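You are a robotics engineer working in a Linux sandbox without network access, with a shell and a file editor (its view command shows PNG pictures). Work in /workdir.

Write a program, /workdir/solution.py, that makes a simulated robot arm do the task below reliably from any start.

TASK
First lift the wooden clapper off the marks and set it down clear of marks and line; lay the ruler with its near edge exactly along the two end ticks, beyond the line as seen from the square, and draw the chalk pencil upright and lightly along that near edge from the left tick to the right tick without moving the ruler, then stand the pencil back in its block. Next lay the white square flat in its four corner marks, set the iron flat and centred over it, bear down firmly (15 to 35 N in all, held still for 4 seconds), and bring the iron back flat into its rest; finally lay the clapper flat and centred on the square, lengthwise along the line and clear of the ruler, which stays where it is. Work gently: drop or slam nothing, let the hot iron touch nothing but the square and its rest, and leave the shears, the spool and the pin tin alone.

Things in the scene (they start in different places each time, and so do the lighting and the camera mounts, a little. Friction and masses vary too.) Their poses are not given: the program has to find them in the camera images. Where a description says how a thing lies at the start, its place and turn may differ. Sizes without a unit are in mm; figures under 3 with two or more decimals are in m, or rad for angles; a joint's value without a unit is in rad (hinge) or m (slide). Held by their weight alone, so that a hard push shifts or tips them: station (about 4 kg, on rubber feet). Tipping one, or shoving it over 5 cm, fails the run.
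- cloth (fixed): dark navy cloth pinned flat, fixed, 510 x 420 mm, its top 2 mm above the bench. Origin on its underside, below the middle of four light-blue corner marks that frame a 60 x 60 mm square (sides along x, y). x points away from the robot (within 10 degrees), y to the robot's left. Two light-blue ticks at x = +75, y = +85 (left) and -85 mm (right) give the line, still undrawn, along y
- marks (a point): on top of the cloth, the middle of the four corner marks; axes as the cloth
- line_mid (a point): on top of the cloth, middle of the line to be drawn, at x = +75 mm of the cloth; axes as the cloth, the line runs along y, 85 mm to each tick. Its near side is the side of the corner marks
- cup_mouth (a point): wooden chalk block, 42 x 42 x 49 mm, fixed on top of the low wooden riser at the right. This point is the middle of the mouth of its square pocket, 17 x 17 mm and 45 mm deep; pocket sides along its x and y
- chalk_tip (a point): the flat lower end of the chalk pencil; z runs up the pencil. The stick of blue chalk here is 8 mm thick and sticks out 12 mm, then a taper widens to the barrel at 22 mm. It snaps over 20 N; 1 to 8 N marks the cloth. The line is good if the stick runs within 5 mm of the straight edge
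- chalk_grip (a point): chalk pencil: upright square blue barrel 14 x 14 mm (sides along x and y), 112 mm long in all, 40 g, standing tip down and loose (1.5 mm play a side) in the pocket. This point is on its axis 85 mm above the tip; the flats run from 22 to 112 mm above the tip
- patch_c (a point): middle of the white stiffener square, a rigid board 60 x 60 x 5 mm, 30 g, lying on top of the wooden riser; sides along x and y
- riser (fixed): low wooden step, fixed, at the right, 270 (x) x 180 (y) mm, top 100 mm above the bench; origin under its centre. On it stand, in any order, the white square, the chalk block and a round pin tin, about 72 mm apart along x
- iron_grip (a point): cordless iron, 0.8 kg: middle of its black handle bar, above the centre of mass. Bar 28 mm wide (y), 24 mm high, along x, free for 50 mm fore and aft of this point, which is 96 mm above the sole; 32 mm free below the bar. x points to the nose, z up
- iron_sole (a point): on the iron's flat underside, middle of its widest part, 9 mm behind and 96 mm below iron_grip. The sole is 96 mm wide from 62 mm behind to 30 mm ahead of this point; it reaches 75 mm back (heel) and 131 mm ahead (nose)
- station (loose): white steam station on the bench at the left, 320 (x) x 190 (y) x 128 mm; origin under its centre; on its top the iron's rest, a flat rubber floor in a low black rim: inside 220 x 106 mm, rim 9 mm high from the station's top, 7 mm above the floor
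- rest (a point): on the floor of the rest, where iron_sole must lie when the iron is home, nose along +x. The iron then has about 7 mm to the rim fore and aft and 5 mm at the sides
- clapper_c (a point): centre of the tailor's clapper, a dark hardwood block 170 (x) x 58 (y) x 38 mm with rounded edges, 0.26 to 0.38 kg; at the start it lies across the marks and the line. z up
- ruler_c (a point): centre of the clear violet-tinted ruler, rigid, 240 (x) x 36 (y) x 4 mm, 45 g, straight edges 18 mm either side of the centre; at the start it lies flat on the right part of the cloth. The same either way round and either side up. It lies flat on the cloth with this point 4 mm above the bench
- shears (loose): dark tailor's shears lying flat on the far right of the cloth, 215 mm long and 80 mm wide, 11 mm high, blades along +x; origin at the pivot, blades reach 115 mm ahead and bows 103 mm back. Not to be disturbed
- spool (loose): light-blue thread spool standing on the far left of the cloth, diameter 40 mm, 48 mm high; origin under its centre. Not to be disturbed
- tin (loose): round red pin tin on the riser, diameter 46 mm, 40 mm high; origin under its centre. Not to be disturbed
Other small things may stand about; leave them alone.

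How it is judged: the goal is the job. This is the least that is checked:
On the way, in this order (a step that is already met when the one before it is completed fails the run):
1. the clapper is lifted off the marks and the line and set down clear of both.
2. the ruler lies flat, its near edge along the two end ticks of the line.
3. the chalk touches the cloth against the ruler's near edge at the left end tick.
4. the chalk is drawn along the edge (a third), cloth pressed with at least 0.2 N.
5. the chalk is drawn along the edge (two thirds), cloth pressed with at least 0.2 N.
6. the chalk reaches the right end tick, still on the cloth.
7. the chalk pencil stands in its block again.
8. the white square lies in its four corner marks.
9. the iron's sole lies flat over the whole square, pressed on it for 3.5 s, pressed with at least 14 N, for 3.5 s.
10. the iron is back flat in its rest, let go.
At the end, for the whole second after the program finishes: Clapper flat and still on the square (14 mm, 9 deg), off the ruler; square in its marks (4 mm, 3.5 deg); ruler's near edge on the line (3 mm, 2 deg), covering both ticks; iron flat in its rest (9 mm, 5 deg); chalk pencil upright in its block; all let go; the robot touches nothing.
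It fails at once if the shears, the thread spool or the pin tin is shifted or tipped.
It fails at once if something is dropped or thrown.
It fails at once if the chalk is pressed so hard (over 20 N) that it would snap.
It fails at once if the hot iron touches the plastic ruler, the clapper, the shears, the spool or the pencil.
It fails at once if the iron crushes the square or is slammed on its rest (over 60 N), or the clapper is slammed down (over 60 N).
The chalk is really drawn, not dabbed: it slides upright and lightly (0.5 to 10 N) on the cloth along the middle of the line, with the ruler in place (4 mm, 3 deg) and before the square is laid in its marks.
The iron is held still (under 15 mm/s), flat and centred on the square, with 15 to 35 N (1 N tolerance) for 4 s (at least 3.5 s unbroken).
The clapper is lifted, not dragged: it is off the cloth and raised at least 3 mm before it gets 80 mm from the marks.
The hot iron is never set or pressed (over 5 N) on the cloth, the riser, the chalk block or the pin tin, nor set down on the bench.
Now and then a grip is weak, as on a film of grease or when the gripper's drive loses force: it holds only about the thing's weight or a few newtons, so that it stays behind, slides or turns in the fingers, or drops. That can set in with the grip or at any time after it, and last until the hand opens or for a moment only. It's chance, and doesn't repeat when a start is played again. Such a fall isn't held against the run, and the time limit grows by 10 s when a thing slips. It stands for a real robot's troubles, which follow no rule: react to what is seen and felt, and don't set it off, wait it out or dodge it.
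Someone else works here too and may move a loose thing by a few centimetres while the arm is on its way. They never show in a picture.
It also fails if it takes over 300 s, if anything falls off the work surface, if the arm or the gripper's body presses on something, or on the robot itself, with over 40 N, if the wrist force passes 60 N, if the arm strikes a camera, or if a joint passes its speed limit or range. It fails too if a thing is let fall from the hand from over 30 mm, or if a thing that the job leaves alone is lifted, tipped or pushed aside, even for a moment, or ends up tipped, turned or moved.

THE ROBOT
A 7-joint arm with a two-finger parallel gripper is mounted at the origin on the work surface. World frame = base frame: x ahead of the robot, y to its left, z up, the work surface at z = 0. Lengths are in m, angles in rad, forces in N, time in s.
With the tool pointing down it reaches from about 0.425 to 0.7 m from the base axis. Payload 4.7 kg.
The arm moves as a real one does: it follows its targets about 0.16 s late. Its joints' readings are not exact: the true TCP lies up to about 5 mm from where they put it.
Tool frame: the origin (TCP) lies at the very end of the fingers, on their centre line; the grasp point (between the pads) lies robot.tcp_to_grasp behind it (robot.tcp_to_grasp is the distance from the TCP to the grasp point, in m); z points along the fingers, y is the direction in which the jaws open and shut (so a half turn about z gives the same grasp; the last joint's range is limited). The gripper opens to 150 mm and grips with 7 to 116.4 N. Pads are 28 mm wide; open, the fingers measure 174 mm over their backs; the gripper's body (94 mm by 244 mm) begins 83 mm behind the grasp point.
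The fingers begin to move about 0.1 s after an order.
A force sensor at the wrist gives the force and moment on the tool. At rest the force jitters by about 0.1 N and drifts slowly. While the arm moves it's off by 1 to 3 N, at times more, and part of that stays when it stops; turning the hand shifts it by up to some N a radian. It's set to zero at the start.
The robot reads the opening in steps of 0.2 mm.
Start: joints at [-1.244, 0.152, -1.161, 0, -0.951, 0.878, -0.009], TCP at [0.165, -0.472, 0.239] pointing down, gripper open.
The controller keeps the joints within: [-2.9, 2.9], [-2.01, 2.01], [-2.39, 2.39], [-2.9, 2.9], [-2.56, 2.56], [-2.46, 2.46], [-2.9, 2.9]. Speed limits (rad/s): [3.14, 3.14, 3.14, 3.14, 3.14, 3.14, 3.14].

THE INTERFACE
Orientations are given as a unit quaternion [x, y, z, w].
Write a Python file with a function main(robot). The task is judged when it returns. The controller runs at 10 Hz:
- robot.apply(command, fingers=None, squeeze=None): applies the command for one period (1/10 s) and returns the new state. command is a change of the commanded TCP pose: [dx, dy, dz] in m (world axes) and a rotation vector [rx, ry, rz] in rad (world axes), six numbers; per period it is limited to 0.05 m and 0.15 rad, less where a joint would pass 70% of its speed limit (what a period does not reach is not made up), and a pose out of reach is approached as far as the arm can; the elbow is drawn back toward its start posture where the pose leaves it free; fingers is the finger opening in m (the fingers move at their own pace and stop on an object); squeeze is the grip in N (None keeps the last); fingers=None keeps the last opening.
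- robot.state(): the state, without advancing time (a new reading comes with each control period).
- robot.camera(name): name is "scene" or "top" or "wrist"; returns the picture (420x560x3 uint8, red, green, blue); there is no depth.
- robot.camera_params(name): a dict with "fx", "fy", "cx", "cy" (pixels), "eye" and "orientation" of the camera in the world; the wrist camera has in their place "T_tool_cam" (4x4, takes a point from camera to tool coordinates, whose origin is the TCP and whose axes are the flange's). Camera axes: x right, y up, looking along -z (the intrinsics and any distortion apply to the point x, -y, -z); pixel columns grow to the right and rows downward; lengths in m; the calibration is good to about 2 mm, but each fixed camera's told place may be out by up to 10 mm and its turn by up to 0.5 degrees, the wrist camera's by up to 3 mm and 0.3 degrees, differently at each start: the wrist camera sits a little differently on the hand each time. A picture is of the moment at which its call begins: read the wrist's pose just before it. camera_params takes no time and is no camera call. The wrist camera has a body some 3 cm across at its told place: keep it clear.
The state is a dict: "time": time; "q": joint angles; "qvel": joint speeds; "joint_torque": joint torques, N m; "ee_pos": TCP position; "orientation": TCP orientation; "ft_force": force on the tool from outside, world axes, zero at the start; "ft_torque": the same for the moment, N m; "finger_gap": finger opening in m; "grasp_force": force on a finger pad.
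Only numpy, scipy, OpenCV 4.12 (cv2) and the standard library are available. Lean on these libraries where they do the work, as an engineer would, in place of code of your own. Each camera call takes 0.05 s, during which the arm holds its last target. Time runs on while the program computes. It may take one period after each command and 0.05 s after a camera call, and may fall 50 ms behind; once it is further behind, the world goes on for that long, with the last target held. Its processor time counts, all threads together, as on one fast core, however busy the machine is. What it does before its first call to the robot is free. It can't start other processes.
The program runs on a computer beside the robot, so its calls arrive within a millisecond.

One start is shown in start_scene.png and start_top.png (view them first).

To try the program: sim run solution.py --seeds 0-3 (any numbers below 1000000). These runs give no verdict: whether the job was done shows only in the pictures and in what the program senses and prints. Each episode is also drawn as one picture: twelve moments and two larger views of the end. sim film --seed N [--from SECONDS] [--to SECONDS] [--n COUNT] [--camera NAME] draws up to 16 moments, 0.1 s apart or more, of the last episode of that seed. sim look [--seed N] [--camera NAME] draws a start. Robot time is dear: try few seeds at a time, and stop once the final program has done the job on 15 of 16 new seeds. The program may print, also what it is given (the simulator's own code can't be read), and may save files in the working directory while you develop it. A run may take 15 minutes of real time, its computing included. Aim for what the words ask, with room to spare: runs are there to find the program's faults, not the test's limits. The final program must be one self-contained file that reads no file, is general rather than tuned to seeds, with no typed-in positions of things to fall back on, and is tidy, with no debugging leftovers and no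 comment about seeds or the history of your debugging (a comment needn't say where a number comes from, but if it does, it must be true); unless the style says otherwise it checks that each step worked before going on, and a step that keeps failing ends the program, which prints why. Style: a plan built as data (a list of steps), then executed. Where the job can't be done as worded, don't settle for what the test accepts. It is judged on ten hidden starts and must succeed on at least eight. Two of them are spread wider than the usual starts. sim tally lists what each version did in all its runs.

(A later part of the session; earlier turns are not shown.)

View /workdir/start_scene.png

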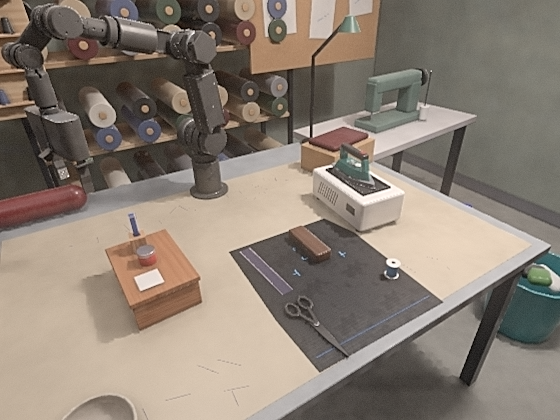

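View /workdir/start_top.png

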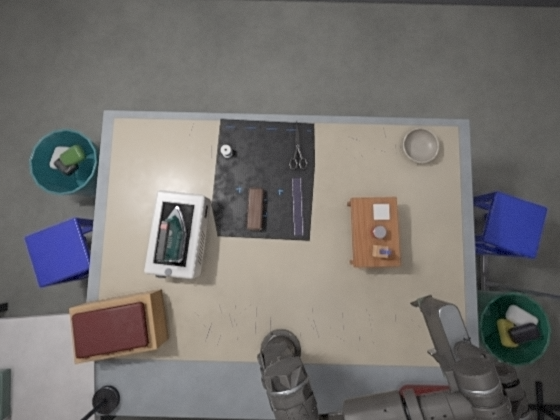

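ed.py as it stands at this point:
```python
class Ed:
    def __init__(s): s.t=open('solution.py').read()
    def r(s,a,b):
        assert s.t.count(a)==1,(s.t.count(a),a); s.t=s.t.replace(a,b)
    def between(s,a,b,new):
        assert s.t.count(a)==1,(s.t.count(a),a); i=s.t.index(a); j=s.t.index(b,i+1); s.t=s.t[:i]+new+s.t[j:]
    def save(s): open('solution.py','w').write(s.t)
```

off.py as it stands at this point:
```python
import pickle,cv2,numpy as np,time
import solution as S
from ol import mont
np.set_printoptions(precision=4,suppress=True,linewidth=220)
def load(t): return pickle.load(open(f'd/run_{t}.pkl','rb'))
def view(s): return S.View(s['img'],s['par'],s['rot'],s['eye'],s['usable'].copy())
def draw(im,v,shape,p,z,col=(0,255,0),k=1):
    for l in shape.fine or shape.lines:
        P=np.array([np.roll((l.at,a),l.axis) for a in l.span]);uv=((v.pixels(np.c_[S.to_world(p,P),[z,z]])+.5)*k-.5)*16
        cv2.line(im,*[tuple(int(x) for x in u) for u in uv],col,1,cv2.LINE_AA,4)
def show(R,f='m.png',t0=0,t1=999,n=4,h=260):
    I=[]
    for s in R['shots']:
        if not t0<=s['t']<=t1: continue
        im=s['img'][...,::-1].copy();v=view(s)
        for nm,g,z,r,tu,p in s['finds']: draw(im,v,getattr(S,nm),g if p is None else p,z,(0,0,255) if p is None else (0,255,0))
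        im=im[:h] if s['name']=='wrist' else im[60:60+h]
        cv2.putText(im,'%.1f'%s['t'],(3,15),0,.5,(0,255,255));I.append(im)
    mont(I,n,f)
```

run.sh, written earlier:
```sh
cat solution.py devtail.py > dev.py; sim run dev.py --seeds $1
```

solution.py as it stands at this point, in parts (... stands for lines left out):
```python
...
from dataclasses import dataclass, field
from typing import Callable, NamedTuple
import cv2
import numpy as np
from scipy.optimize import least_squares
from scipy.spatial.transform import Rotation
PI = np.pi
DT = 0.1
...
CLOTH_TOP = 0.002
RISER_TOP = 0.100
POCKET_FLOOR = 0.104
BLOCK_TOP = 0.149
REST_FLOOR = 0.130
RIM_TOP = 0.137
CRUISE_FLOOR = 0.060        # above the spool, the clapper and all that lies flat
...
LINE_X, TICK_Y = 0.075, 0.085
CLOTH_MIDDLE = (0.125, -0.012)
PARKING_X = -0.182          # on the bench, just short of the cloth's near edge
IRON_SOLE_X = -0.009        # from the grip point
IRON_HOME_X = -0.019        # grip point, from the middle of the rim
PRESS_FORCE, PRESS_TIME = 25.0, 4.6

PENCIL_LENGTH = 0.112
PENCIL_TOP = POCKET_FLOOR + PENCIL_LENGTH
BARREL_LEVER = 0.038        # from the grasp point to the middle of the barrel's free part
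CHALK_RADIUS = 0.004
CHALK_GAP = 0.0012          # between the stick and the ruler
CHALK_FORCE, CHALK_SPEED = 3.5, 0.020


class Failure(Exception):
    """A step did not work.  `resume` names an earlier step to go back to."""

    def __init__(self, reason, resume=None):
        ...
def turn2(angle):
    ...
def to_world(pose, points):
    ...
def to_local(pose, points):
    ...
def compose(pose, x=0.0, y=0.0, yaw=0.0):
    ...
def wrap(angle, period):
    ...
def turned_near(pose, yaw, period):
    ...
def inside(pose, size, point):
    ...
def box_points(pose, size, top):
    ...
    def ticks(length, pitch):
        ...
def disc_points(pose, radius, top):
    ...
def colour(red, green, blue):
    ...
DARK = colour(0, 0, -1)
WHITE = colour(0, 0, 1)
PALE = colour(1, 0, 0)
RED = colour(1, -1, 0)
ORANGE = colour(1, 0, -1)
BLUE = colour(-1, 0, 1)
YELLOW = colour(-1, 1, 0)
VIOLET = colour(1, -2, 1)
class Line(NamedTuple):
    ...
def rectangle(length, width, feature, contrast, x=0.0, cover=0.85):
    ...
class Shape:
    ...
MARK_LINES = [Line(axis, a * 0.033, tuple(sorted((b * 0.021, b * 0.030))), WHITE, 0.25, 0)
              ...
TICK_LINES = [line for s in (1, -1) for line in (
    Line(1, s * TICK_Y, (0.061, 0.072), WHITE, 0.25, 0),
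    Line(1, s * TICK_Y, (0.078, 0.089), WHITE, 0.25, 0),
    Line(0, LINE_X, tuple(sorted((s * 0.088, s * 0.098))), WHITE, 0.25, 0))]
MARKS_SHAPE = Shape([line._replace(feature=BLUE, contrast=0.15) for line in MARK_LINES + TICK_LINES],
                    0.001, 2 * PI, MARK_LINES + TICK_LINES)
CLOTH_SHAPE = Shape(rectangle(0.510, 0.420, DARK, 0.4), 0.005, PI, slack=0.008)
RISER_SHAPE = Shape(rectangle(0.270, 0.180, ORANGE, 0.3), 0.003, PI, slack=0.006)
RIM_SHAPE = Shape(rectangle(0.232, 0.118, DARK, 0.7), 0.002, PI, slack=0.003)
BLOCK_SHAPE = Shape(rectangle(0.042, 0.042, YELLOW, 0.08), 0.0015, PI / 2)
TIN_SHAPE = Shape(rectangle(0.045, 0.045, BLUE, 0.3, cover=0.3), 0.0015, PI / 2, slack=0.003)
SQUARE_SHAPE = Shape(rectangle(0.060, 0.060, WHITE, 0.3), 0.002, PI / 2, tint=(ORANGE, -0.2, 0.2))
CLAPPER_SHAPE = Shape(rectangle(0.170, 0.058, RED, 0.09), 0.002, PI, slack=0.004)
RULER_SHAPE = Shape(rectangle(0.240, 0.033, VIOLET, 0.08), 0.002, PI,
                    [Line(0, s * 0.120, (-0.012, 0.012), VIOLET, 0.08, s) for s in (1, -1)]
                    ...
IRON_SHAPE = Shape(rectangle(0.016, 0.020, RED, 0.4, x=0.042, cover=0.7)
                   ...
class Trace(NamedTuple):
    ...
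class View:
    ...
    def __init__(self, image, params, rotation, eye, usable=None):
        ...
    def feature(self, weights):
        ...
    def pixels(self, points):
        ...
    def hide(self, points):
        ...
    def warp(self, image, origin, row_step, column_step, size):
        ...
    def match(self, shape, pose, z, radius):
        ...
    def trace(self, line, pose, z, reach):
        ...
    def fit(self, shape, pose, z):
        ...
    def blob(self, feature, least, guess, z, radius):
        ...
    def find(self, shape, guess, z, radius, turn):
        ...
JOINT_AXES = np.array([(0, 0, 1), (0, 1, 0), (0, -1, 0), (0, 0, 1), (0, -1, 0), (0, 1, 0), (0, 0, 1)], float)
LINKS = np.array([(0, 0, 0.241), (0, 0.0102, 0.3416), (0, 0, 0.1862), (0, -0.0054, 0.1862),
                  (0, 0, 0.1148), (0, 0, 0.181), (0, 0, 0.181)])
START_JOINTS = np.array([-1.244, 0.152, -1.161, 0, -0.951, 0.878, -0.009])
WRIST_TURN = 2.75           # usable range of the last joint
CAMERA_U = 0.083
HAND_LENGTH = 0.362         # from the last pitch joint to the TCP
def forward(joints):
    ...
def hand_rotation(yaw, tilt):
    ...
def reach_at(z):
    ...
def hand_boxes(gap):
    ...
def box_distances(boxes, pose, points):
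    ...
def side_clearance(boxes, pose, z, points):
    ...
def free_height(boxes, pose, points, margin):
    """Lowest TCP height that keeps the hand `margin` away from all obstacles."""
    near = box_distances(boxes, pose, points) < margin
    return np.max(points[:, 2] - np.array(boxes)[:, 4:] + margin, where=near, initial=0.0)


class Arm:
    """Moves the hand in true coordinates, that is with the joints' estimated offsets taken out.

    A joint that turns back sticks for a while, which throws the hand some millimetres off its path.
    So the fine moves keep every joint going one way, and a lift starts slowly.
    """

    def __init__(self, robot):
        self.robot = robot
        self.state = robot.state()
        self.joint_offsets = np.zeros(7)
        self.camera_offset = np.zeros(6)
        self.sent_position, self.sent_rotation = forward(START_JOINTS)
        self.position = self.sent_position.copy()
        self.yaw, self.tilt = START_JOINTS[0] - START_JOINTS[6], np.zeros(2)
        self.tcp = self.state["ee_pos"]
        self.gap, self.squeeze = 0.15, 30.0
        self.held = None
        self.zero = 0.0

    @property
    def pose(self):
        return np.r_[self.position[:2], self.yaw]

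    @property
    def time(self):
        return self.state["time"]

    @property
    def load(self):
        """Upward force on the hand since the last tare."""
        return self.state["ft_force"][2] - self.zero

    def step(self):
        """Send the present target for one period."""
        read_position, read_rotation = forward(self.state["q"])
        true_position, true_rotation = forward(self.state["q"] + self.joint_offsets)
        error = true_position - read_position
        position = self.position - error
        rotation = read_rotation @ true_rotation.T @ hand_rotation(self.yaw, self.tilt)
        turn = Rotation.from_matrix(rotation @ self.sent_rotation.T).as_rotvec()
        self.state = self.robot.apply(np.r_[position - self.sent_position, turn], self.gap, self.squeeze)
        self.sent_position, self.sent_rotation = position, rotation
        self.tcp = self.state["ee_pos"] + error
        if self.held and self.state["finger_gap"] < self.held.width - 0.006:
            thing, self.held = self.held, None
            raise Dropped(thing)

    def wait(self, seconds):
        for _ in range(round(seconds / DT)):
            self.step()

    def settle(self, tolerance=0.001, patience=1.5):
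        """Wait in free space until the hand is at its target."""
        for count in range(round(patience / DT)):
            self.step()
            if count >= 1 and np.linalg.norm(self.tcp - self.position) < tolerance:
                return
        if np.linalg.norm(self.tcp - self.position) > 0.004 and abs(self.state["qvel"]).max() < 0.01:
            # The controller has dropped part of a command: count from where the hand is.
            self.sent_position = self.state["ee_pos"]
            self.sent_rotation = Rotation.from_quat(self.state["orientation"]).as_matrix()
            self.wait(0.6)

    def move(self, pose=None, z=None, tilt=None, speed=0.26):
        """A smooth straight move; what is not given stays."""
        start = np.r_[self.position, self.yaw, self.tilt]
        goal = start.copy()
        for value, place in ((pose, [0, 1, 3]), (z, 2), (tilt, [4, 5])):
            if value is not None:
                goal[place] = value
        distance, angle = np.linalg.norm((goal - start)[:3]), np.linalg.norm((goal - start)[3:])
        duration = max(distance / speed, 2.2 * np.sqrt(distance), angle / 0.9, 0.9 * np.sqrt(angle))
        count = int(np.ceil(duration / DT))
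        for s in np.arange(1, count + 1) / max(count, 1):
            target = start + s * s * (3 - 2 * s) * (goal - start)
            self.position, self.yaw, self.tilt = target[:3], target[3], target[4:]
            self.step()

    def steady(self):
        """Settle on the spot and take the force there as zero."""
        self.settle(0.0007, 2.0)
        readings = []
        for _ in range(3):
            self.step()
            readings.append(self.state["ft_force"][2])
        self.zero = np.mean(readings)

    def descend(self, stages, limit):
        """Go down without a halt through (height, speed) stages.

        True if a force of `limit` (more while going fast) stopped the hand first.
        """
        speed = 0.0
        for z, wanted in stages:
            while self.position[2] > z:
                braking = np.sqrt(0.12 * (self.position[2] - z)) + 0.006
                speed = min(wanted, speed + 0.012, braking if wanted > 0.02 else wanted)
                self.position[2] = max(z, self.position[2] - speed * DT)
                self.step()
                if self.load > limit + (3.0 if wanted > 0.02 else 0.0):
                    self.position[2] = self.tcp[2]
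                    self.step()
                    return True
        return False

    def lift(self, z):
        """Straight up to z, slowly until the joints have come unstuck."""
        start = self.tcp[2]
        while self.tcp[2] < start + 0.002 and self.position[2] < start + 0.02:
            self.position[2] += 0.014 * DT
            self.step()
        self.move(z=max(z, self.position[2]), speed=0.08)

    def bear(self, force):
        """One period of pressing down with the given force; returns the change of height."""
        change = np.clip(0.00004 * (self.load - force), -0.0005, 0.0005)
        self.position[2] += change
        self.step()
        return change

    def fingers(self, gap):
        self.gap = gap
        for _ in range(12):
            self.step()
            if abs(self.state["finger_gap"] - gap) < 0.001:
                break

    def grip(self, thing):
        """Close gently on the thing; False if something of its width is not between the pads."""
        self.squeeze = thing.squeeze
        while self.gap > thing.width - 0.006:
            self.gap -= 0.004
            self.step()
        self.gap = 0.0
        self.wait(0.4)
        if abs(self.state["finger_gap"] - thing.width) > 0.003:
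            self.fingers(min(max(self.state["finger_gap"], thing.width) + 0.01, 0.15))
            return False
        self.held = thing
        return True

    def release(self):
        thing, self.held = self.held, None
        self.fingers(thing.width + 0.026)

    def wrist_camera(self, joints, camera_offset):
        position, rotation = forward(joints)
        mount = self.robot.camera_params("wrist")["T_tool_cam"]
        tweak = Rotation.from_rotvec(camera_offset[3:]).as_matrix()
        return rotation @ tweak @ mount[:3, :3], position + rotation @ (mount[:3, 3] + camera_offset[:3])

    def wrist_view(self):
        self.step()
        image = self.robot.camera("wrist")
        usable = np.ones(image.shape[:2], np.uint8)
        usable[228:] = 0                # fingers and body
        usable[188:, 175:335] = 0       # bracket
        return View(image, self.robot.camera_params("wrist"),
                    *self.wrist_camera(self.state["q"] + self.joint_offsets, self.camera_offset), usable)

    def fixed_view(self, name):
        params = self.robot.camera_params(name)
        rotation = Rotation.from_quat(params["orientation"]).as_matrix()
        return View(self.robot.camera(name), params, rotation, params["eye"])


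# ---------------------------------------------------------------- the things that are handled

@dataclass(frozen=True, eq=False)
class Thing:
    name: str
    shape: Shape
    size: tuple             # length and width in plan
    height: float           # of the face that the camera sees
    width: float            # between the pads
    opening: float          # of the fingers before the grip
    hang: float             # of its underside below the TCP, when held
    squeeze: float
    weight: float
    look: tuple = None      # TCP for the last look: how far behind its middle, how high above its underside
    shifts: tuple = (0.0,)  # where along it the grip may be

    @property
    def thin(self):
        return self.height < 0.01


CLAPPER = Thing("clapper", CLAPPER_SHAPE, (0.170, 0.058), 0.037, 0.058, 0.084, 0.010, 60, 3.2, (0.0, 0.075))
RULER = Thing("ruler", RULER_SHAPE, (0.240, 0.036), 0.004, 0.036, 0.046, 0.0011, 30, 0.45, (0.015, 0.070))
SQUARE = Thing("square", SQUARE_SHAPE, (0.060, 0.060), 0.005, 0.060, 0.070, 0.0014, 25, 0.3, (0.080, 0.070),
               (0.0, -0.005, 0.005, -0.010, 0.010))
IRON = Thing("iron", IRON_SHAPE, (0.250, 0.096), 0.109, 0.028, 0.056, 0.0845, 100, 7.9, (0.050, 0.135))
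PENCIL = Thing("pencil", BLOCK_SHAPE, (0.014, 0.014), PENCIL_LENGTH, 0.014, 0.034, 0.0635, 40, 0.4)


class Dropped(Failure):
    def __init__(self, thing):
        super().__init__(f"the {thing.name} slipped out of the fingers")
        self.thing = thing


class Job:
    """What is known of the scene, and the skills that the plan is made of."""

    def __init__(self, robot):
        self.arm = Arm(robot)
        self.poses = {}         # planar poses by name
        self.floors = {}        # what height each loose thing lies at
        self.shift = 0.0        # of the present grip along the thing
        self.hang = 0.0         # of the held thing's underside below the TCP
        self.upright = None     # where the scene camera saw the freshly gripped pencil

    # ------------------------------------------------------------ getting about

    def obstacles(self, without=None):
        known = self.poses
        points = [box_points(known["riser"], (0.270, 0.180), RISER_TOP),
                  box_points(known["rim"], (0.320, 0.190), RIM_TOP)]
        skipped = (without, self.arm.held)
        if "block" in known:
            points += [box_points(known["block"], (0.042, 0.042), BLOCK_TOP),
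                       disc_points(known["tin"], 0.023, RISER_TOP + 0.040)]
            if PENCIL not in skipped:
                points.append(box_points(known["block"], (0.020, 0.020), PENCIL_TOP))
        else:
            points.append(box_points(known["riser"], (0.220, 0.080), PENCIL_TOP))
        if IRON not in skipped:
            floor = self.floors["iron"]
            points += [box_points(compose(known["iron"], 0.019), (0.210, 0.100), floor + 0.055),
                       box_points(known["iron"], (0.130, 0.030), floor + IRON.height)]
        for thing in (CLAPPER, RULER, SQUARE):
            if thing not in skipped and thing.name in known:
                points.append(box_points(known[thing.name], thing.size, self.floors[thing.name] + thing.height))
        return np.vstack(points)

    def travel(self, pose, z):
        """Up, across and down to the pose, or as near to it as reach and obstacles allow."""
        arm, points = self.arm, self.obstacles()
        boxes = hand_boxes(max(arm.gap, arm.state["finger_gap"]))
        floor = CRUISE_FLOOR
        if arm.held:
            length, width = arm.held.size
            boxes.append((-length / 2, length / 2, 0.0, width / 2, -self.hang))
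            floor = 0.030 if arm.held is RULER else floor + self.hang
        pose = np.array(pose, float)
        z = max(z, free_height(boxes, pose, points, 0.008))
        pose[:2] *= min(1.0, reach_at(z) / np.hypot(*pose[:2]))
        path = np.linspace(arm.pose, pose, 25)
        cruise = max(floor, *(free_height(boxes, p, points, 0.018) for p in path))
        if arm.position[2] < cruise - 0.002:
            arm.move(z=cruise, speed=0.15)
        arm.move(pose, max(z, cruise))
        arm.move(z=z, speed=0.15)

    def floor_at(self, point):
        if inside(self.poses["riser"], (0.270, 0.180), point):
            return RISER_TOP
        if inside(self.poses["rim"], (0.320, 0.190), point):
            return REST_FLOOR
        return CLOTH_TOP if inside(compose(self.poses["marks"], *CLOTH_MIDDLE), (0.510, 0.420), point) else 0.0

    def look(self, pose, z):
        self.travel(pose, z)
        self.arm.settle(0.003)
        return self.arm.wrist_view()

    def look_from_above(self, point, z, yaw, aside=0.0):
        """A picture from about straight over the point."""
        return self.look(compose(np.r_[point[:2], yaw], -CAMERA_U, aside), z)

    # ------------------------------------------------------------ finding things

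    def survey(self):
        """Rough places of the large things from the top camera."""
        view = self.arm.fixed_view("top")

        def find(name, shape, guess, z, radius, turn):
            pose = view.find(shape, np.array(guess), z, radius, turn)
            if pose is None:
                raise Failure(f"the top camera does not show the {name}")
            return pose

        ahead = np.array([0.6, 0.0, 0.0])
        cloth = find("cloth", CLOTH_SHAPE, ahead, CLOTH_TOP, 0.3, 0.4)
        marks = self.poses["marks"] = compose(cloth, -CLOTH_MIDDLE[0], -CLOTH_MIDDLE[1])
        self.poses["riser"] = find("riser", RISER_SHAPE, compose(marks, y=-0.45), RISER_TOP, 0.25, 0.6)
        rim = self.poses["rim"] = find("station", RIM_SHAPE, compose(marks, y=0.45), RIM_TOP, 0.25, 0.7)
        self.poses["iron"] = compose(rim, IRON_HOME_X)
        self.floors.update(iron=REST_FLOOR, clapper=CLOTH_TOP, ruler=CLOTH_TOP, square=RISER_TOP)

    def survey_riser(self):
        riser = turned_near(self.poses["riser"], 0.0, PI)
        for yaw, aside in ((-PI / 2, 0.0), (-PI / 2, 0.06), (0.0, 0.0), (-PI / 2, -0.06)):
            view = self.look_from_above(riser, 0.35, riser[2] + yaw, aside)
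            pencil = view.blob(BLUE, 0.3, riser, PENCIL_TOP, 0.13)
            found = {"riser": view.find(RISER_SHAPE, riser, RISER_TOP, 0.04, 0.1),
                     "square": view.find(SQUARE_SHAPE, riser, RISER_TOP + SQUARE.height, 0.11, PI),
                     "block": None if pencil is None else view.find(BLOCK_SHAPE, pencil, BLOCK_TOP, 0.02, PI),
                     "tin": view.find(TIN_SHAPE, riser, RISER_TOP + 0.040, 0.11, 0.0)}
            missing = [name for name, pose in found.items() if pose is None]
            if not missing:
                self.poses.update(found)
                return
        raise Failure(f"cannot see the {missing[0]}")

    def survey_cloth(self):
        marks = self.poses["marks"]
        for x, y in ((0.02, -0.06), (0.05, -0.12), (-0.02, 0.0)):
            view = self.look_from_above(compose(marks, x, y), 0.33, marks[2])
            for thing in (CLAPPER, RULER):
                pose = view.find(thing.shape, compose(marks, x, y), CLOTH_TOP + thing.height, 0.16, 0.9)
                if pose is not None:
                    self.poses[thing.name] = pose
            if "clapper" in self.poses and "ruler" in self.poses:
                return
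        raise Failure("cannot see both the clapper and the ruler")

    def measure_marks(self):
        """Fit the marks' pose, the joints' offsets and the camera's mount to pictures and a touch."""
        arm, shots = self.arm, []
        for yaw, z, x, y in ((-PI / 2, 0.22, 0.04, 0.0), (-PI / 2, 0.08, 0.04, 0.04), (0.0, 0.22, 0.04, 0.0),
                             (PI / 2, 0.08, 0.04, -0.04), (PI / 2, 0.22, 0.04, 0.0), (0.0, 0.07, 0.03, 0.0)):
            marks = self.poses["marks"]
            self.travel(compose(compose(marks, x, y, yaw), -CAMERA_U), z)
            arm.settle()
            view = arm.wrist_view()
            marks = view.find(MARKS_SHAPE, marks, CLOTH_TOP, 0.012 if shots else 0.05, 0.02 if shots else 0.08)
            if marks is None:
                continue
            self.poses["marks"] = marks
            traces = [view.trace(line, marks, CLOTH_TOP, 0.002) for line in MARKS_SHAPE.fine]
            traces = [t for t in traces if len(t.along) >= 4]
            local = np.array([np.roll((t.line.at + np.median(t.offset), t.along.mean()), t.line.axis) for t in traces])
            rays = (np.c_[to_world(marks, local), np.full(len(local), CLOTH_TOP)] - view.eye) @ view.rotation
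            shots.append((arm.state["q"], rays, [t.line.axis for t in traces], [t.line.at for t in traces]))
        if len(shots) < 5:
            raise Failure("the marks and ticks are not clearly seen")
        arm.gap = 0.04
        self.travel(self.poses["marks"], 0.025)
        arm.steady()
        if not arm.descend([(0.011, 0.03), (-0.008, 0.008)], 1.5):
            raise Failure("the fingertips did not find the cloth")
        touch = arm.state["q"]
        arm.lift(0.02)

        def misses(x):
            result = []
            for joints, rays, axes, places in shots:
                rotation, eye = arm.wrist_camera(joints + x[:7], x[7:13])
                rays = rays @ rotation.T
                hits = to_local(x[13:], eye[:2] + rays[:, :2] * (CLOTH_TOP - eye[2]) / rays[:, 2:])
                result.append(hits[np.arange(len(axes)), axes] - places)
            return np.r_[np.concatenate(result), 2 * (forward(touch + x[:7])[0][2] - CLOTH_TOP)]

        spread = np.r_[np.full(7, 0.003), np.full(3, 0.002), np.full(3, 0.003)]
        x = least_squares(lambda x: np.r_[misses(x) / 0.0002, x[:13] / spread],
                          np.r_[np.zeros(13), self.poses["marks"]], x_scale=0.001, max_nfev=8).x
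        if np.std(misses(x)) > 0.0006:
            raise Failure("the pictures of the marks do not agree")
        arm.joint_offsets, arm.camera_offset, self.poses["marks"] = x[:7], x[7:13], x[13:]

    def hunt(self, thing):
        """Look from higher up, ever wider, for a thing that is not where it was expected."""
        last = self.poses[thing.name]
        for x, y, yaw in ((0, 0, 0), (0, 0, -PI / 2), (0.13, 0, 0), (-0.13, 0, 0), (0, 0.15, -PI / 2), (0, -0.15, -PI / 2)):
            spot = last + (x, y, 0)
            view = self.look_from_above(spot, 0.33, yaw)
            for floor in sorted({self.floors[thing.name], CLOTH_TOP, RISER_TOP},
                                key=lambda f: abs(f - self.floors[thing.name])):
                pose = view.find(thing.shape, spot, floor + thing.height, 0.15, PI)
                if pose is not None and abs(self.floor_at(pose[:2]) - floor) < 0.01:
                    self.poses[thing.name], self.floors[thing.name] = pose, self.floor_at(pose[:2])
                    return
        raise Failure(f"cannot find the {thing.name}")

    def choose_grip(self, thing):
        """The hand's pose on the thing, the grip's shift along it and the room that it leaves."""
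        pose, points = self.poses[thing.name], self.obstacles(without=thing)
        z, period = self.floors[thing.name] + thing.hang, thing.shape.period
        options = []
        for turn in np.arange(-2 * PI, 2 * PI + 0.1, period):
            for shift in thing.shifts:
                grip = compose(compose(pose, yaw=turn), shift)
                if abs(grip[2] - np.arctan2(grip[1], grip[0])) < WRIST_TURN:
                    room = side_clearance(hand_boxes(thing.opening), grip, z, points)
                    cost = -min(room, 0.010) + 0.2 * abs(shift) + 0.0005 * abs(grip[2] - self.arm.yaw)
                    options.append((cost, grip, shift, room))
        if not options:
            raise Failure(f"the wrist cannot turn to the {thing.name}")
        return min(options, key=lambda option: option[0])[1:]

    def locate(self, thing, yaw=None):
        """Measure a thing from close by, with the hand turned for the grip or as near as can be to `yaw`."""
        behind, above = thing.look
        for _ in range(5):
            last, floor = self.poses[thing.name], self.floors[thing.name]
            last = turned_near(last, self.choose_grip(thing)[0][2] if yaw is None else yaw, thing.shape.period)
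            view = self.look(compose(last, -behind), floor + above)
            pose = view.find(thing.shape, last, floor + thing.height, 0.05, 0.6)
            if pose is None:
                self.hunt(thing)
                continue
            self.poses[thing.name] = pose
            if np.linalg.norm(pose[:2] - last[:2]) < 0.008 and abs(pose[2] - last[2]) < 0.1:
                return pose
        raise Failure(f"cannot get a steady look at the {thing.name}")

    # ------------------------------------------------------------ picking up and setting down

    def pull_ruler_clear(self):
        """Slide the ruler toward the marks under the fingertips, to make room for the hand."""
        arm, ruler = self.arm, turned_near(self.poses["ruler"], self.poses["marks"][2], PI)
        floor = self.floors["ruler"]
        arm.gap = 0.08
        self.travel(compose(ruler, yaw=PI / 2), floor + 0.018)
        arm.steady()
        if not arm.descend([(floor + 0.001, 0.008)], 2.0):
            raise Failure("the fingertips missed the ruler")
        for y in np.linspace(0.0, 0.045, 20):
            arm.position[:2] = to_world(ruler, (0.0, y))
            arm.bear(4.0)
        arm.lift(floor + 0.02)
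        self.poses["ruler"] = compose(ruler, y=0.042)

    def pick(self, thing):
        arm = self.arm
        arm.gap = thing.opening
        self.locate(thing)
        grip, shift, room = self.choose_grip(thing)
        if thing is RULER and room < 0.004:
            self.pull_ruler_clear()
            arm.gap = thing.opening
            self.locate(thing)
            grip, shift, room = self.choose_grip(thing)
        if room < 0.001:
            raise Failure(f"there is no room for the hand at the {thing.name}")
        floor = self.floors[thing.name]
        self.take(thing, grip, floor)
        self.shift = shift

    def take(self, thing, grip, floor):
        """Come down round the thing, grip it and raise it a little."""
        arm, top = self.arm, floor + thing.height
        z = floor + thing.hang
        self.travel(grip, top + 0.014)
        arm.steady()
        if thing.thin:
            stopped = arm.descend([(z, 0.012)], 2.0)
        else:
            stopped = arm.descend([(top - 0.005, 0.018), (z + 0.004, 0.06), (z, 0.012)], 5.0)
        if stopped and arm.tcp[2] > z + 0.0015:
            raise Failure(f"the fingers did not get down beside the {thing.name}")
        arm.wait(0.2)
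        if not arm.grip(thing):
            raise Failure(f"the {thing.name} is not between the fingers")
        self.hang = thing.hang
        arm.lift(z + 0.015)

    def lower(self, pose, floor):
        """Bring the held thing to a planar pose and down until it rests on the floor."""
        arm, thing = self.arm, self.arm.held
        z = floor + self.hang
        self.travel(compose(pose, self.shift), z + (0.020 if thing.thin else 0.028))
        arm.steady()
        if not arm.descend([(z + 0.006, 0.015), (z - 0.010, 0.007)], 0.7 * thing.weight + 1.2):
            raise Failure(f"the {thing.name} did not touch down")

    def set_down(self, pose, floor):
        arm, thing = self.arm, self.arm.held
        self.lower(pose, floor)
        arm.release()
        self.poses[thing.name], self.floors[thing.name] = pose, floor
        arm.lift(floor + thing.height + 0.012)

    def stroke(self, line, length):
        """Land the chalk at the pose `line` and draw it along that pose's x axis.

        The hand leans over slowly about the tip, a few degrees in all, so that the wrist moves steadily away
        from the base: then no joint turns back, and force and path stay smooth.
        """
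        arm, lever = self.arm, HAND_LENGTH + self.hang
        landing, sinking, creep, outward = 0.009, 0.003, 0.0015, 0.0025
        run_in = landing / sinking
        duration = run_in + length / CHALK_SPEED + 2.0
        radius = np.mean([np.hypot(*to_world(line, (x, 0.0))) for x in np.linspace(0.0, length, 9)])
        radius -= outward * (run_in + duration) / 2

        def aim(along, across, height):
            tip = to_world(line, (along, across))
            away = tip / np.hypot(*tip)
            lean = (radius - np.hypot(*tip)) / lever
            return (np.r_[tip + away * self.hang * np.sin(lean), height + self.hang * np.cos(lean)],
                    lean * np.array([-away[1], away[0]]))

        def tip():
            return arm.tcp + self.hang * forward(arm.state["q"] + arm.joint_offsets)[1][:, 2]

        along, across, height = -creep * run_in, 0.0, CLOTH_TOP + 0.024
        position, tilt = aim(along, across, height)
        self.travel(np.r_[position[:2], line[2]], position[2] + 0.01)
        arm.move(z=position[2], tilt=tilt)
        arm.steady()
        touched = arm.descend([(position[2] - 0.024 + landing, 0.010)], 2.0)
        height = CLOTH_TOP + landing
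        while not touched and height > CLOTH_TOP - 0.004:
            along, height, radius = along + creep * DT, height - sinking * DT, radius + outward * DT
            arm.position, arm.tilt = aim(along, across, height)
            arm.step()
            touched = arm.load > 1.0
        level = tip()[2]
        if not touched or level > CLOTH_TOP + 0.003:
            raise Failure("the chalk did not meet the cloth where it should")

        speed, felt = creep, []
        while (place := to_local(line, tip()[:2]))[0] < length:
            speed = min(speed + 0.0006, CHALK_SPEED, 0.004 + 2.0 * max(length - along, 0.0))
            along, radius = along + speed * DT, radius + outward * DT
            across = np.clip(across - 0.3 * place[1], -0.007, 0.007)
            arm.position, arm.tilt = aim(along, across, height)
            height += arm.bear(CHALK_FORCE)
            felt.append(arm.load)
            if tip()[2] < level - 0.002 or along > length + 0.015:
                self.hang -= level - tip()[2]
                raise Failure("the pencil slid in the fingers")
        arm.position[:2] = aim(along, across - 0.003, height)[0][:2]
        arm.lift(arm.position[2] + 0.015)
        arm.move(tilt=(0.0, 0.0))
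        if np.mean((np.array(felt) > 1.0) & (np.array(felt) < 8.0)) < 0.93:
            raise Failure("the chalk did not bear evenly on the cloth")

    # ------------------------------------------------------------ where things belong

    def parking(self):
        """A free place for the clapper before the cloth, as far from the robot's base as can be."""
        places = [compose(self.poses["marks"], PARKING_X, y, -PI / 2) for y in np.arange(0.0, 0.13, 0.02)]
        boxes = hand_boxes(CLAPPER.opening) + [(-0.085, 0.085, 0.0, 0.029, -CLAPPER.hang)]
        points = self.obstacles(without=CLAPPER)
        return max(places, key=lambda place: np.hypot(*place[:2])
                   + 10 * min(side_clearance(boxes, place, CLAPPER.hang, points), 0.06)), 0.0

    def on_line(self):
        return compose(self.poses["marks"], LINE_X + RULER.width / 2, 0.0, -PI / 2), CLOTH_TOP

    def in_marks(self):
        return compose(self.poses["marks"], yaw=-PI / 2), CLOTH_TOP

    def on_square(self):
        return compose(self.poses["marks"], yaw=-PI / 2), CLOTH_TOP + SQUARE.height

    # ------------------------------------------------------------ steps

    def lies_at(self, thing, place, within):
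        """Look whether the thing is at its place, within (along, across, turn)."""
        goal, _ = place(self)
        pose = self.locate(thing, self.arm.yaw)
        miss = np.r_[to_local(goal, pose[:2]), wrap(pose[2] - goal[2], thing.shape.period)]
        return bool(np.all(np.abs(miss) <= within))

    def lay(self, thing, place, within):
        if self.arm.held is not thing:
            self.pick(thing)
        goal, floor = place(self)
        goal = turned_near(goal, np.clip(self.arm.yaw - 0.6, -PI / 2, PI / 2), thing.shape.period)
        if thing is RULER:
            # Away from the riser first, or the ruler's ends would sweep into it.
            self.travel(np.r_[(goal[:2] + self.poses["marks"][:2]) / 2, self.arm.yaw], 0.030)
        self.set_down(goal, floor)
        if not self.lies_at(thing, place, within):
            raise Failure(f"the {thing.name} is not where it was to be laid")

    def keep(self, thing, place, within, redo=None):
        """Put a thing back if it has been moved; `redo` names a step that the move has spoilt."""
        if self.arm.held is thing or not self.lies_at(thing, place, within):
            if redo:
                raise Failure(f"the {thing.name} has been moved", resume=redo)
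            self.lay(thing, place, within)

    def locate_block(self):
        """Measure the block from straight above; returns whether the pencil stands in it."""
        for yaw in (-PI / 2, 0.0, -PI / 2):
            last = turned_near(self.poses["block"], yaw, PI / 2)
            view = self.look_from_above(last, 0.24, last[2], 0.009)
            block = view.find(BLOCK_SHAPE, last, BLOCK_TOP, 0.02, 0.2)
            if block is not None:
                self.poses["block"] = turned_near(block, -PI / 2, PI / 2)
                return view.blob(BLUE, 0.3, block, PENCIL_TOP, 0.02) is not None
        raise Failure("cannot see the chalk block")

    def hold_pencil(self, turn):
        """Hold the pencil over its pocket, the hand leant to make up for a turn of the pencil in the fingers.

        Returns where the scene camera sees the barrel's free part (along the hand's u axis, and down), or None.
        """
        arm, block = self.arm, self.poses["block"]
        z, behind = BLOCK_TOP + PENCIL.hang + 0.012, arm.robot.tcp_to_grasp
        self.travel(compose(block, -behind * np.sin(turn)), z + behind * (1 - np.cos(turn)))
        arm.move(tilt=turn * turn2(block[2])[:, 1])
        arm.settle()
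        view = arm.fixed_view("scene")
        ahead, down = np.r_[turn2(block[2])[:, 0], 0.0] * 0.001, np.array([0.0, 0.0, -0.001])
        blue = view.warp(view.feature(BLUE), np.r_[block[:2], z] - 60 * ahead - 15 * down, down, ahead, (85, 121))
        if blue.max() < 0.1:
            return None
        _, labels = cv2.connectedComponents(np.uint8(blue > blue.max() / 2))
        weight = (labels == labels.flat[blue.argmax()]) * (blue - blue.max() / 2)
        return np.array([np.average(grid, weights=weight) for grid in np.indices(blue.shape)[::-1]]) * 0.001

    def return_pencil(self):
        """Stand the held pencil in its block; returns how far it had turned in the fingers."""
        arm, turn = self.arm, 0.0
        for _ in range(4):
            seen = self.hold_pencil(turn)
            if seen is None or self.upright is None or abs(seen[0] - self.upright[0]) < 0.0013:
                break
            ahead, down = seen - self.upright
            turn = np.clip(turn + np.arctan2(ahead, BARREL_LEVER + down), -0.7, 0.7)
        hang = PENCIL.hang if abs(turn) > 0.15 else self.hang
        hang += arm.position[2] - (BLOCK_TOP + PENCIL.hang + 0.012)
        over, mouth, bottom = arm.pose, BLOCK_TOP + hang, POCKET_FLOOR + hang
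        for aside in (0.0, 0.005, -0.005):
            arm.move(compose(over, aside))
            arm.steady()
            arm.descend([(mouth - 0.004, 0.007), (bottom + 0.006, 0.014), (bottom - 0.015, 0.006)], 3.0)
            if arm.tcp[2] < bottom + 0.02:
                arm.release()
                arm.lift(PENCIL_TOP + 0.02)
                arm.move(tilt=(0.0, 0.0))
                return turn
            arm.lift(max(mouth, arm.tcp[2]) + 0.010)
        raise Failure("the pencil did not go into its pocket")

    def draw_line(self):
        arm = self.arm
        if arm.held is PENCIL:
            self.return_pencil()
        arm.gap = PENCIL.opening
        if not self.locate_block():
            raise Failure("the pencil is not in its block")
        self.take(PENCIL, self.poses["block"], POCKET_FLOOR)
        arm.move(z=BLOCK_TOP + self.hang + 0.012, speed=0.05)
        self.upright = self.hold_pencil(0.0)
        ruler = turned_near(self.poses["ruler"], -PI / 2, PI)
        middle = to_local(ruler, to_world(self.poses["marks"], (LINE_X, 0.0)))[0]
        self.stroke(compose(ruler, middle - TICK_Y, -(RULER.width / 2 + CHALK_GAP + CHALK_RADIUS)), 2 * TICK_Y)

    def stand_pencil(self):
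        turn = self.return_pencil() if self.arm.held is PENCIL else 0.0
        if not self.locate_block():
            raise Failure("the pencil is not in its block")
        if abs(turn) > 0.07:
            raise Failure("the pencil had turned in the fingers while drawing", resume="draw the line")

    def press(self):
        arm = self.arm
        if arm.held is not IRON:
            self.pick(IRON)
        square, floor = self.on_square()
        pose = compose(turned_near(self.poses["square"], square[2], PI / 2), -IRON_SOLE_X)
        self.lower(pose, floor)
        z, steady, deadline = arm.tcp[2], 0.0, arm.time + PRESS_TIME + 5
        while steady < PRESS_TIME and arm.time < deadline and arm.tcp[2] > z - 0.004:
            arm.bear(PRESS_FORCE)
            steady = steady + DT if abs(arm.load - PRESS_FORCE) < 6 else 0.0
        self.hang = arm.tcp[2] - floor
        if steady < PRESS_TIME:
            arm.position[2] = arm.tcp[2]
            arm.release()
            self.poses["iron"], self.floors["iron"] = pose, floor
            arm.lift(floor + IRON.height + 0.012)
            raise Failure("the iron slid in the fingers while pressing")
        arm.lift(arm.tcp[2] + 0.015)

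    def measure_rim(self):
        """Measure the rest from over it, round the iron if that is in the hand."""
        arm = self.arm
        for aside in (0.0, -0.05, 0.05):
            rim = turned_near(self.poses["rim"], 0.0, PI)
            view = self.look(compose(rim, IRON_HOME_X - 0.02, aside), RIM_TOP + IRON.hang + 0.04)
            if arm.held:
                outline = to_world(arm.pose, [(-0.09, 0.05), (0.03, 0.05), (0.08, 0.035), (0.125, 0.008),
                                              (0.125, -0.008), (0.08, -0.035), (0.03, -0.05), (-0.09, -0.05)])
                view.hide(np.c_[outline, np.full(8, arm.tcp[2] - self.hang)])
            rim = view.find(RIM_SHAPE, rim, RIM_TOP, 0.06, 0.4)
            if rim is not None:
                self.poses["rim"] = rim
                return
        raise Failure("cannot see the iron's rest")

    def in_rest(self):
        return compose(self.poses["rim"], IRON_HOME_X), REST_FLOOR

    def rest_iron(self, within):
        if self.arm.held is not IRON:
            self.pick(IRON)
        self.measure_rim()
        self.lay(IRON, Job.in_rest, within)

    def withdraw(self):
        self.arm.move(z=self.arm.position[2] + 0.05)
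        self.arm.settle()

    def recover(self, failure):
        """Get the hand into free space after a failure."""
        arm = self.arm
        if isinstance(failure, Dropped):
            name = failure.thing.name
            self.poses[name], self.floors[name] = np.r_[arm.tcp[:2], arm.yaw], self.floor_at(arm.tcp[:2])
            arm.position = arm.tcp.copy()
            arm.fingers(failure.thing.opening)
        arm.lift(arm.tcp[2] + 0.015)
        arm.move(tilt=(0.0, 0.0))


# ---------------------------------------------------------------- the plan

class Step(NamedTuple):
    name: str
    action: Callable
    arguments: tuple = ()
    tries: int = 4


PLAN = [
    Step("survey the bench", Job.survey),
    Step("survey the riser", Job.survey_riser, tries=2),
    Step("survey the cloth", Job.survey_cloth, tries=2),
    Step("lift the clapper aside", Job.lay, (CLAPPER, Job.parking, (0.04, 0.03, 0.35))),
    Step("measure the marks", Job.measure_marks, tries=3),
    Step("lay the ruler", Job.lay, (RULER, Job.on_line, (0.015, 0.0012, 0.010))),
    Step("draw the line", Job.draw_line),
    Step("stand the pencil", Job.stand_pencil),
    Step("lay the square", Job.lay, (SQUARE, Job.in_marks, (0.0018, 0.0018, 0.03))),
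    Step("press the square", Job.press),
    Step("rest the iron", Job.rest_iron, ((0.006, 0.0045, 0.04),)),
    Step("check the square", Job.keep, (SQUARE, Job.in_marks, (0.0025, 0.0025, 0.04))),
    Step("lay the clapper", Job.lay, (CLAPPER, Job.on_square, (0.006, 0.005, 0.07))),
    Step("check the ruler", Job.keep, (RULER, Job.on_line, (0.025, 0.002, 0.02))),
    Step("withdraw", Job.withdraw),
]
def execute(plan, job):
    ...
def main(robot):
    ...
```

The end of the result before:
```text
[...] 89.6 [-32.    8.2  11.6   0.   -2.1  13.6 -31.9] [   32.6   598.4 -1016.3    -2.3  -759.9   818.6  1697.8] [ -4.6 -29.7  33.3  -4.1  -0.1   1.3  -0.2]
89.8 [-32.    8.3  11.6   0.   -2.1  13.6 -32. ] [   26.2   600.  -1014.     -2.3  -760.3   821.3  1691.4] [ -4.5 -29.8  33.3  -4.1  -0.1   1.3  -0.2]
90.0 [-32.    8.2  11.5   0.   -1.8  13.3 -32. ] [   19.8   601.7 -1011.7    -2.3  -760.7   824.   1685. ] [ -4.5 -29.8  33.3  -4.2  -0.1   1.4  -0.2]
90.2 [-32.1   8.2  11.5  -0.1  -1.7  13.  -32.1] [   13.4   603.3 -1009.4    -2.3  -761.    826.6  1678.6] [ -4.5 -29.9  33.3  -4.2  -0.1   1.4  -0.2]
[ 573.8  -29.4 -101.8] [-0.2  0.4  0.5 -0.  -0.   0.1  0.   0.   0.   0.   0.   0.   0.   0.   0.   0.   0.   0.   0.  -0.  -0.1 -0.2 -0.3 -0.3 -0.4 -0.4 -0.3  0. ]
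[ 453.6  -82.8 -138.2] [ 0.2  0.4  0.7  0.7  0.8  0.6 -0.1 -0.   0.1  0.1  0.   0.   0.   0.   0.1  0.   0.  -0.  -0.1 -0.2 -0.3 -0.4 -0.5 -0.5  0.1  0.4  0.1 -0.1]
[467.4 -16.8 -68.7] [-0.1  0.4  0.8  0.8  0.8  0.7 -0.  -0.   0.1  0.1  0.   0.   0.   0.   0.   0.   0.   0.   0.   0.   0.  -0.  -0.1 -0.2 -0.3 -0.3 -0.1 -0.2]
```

```bash
cd /workdir; python3 - <<'E'
from ed import Ed
e=Ed()
e.r("CHALK_GAP = 0.0012","CHALK_GAP = 0.0015")
e.r('''            arm.position, arm.tilt = aim(along, across, height)
            height +=''','''            arm.position, arm.tilt = aim(along, across - 0.5 * place[1], height)
            height +=''')
e.r("across - 0.3 * place[1]","across - 0.35 * place[1]")
e.r("(0.015, 0.070))","(0.0, 0.075))")
e.r("(0.050, 0.135))","(0.032, 0.135))")
e.between("        blue = view.warp(view.feature(BLUE), np.r_[block","    def return_pencil",'''        grid = (np.r_[block[:2], z] - 70 * ahead - 10 * down, down, ahead, (80, 141))
        blue, pale = view.warp(view.feature(BLUE), *grid), view.warp(view.feature(PALE), *grid)
        stripe = np.minimum(np.roll(pale, 11, axis=1), np.roll(pale, -11, axis=1)) - pale
        barrel = cv2.blur(np.tanh(np.maximum(stripe, 0) / 0.4) + 2 * (blue - np.median(blue)), (7, 17))
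        if barrel.max() < 0.6:
            return None
        _, labels = cv2.connectedComponents(np.uint8(barrel > 0.6 * barrel.max()))
        weight = (labels == labels.flat[barrel.argmax()]) * (barrel - 0.6 * barrel.max())
        return np.array([np.average(index, weights=weight) for index in np.indices(barrel.shape)[::-1]]) * 0.001

''')
e.between("        for aside in (0.0, -0.05, 0.05):","            if arm.held:\n                outline",'''        for ahead, aside in ((0.005, 0.0), (0.035, 0.0), (0.02, -0.04), (0.02, 0.04)):
            rim = turned_near(self.poses["rim"], 0.0, PI)
            view = self.look(compose(rim, IRON_HOME_X + ahead, aside), RIM_TOP + IRON.hang + 0.045)
''')
e.r('''                self.poses["rim"] = rim
                return
''','''                self.poses["rim"] = rim
                return rim
''')
e.r('''        if arm.held is not IRON:
            self.pick(IRON)
        square''','''        if arm.held is not IRON:
            if self.floors["iron"] == REST_FLOOR:
                self.poses["iron"] = compose(self.measure_rim(), IRON_HOME_X)
            self.pick(IRON)
        square''')
e.r("(0.006, 0.0045, 0.04)","(0.007, 0.005, 0.07)")
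e.save()
E
python3 - <<'E'
from off import *
I=[]
for t in (69660,50031,37331,66780,45409):
  R=load(t)
  for s in [s for s in R['shots'] if s['name']=='scene']:
    view_=view(s);block=R['poses']['block'];z=.149+.0635+.012
    ahead,down=np.r_[S.turn2(block[2])[:,0],0]*.001,np.array([0,0,-.001])
    grid = (np.r_[block[:2], z] - 70 * ahead - 10 * down, down, ahead, (80, 141))
    blue, pale = view_.warp(view_.feature(S.BLUE), *grid), view_.warp(view_.feature(S.PALE), *grid)
    stripe = np.minimum(np.roll(pale, 11, axis=1), np.roll(pale, -11, axis=1)) - pale
    barrel = cv2.blur(np.tanh(np.maximum(stripe, 0) / 0.4) + 2 * (blue - np.median(blue)), (7, 17))
    _, labels = cv2.connectedComponents(np.uint8(barrel > 0.6 * barrel.max()))
    weight = (labels == labels.flat[barrel.argmax()]) * (barrel - 0.6 * barrel.max())
    print(t,barrel.max(),barrel[cv2.dilate(np.uint8(weight>0),np.ones((25,25),'u1'))==0].max(),[np.average(index, weights=weight).round(1) for index in np.indices(barrel.shape)[::-1]])
E
sh run.sh 14-19 | grep -v ": done"
```

```text
69660 1.40029 0.76301175 [np.float64(64.4), np.float64(38.1)]
69660 1.4140484 0.7761569 [np.float64(64.9), np.float64(38.0)]
50031 1.7878546 0.83543605 [np.float64(68.9), np.float64(46.5)]
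50031 1.7626333 0.8181322 [np.float64(69.3), np.float64(46.5)]
37331 1.6667651 0.4804669 [np.float64(80.6), np.float64(33.4)]
37331 1.6422144 0.48331797 [np.float64(80.3), np.float64(33.8)]
66780 2.6226053 0.6734413 [np.float64(68.2), np.float64(35.6)]
66780 2.690386 0.64843243 [np.float64(68.5), np.float64(36.4)]
45409 1.8254042 0.6240636 [np.float64(65.7), np.float64(39.6)]
45409 1.8038079 0.69585454 [np.float64(65.8), np.float64(39.6)]
seed 14: ran (168.74 s, 1.89 s of it while the program computed)
  peaks (forces smoothed over 0.04 s; joint_speed as a share of its limit): {'wrist_N': 21.47, 'joint_speed': 0.5}
  printed:
          clapper off mm [ 0.56 -0.75] deg -0.19
          ruler off mm [ 0.25 -0.27] deg 0.02
          pencil turn 0.00 [69.1 34.7]
          stroke along 0.8..172.1 across -1.36..1.11 z 1.6..1.8 lean 2.1 F 2.9 3.5 4.1
          pencil turn 0.00 [70.  34.3]
          square off mm [-0.05 -0.21] deg 0.04
          iron off mm [-1.06 -0.08] deg -0.09
          square off mm [-0.05 -0.2 ] deg 0.14
          clapper off mm [-0.44  0.52] deg 0.25
          ruler off mm [-1.1  -0.24] deg 0.05
    The job is done.
    tag 63118
seed 15: ran (171.97 s, 1.52 s of it while the program computed)
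  peaks (forces smoothed over 0.04 s; joint_speed as a share of its limit): {'wrist_N': 20.74, 'joint_speed': 0.51}
  printed:
          clapper off mm [0.45 1.96] deg -0.06
          ruler off mm [ 0.68 -0.11] deg -0.02
          pencil turn 0.00 [69.  37.7]
          stroke along -1.2..170.8 across -2.94..0.96 z 4.1..4.4 lean 3.8 F 2.3 3.4 4.1
          pencil turn 0.00 [69.9 38.2]
          square off mm [ 0.26 -0.33] deg 0.01
          iron off mm [ 0.23 -0.84] deg -0.30
          square off mm [ 0.27 -0.21] deg -0.15
          clapper off mm [-0.2  -0.44] deg 0.06
          ruler off mm [-1.11 -0.38] deg -0.09
    The job is done.
    tag 42164
seed 16: ran (172.38 s, 1.23 s of it while the program computed)
  peaks (forces smoothed over 0.04 s; joint_speed as a share of its limit): {'wrist_N': 20.61, 'joint_speed': 0.48}
  printed:
          clapper off mm [-0.16 -0.63] deg 0.63
          ruler off mm [ 0.14 -0.32] deg 0.01
          pencil turn 0.00 [62.9 44.4]
          stroke along -0.5..171.1 across -3.22..1.35 z 2.7..3.0 lean 4.1 F 2.6 3.5 4.2
          pencil turn 0.00 [63.5 45. ]
          square off mm [-0.14 -0.36] deg 0.03
          iron off mm [-0.27 -1.01] deg 0.13
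          square off mm [-0.22 -0.42] deg 0.11
          clapper off mm [ 0.17 -0.06] deg -0.33
          ruler off mm [ 0.02 -0.24] deg -0.04
    The job is done.
    tag 40526
seed 17: ran (175.12 s, 1.42 s of it while the program computed)
  peaks (forces smoothed over 0.04 s; joint_speed as a share of its limit): {'wrist_N': 20.6, 'joint_speed': 0.51}
  printed:
          miss BLOCK_SHAPE t=2.0
          clapper off mm [-0.19 -0.55] deg 0.37
          ruler off mm [ 0.43 -0.05] deg -0.04
          pencil turn 0.00 [73.1 36.7]
          stroke along 0.5..171.3 across -0.41..0.63 z 1.8..1.9 lean 1.5 F 2.7 3.5 4.3
          pencil turn 0.00 [73.2 36.6]
          square off mm [-0.77 -0.34] deg 0.02
          iron off mm [-0.14 -0.05] deg 0.22
          square off mm [-0.8  -0.39] deg 0.03
          clapper off mm [0.34 0.13] deg -0.19
          ruler off mm [-1.47 -0.6 ] deg 0.01
    The job is done.
    tag 68262
seed 18: ran (170.42 s, 1.57 s of it while the program computed)
  peaks (forces smoothed over 0.04 s; joint_speed as a share of its limit): {'wrist_N': 21.5, 'joint_speed': 0.55}
  printed:
          clapper off mm [ 0.54 -1.15] deg -0.30
          ruler off mm [ 0.18 -0.22] deg 0.02
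          pencil turn 0.00 [63.4 44.6]
          stroke along 0.2..170.9 across -1.72..0.76 z 2.1..2.3 lean 3.3 F 2.3 3.4 4.1
          pencil turn 0.00 [64.  45.4]
          square off mm [ 0.15 -0.33] deg 0.00
          iron off mm [0.01 0.13] deg 0.19
          square off mm [ 0.06 -0.39] deg -0.05
          clapper off mm [-2.02 -0.  ] deg 0.12
          ruler off mm [-1.7  -0.48] deg -0.01
    The job is done.
    tag 54313
seed 19: ran (179.77 s, 1.57 s of it while the program computed)
  peaks (forces smoothed over 0.04 s; joint_speed as a share of its limit): {'wrist_N': 20.7, 'joint_speed': 0.53}
  printed:
          clapper off mm [-0.53  1.15] deg 0.11
     45.4 s  lay the ruler: the ruler slipped out of the fingers
          ruler off mm [0.23 0.05] deg -0.08
          pencil turn 0.00 [70.4 28.2]
          stroke along -1.0..170.7 across -2.40..1.41 z 4.2..4.5 lean 4.8 F 2.3 3.5 4.2
          pencil turn 0.00 [71.1 28.4]
          square off mm [ 0.1  -0.34] deg -0.45
          iron off mm [ 0.23 -1.51] deg 1.12
          square off mm [ 0.04 -0.32] deg -0.41
          clapper off mm [0.38 0.28] deg -0.06
          ruler off mm [ 0.34 -0.02] deg -0.00
    The job is done.
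    tag 68114
seed 14 drawn, picture: /workdir/pics/film_16_14.png
seed 15 drawn, picture: /workdir/pics/film_16_15.png
seed 16 drawn, picture: /workdir/pics/film_16_16.png
seed 17 drawn, picture: /workdir/pics/film_16_17.png
seed 18 drawn, picture: /workdir/pics/film_16_18.png
seed 19 drawn, picture: /workdir/pics/film_16_19.png
6 run
```

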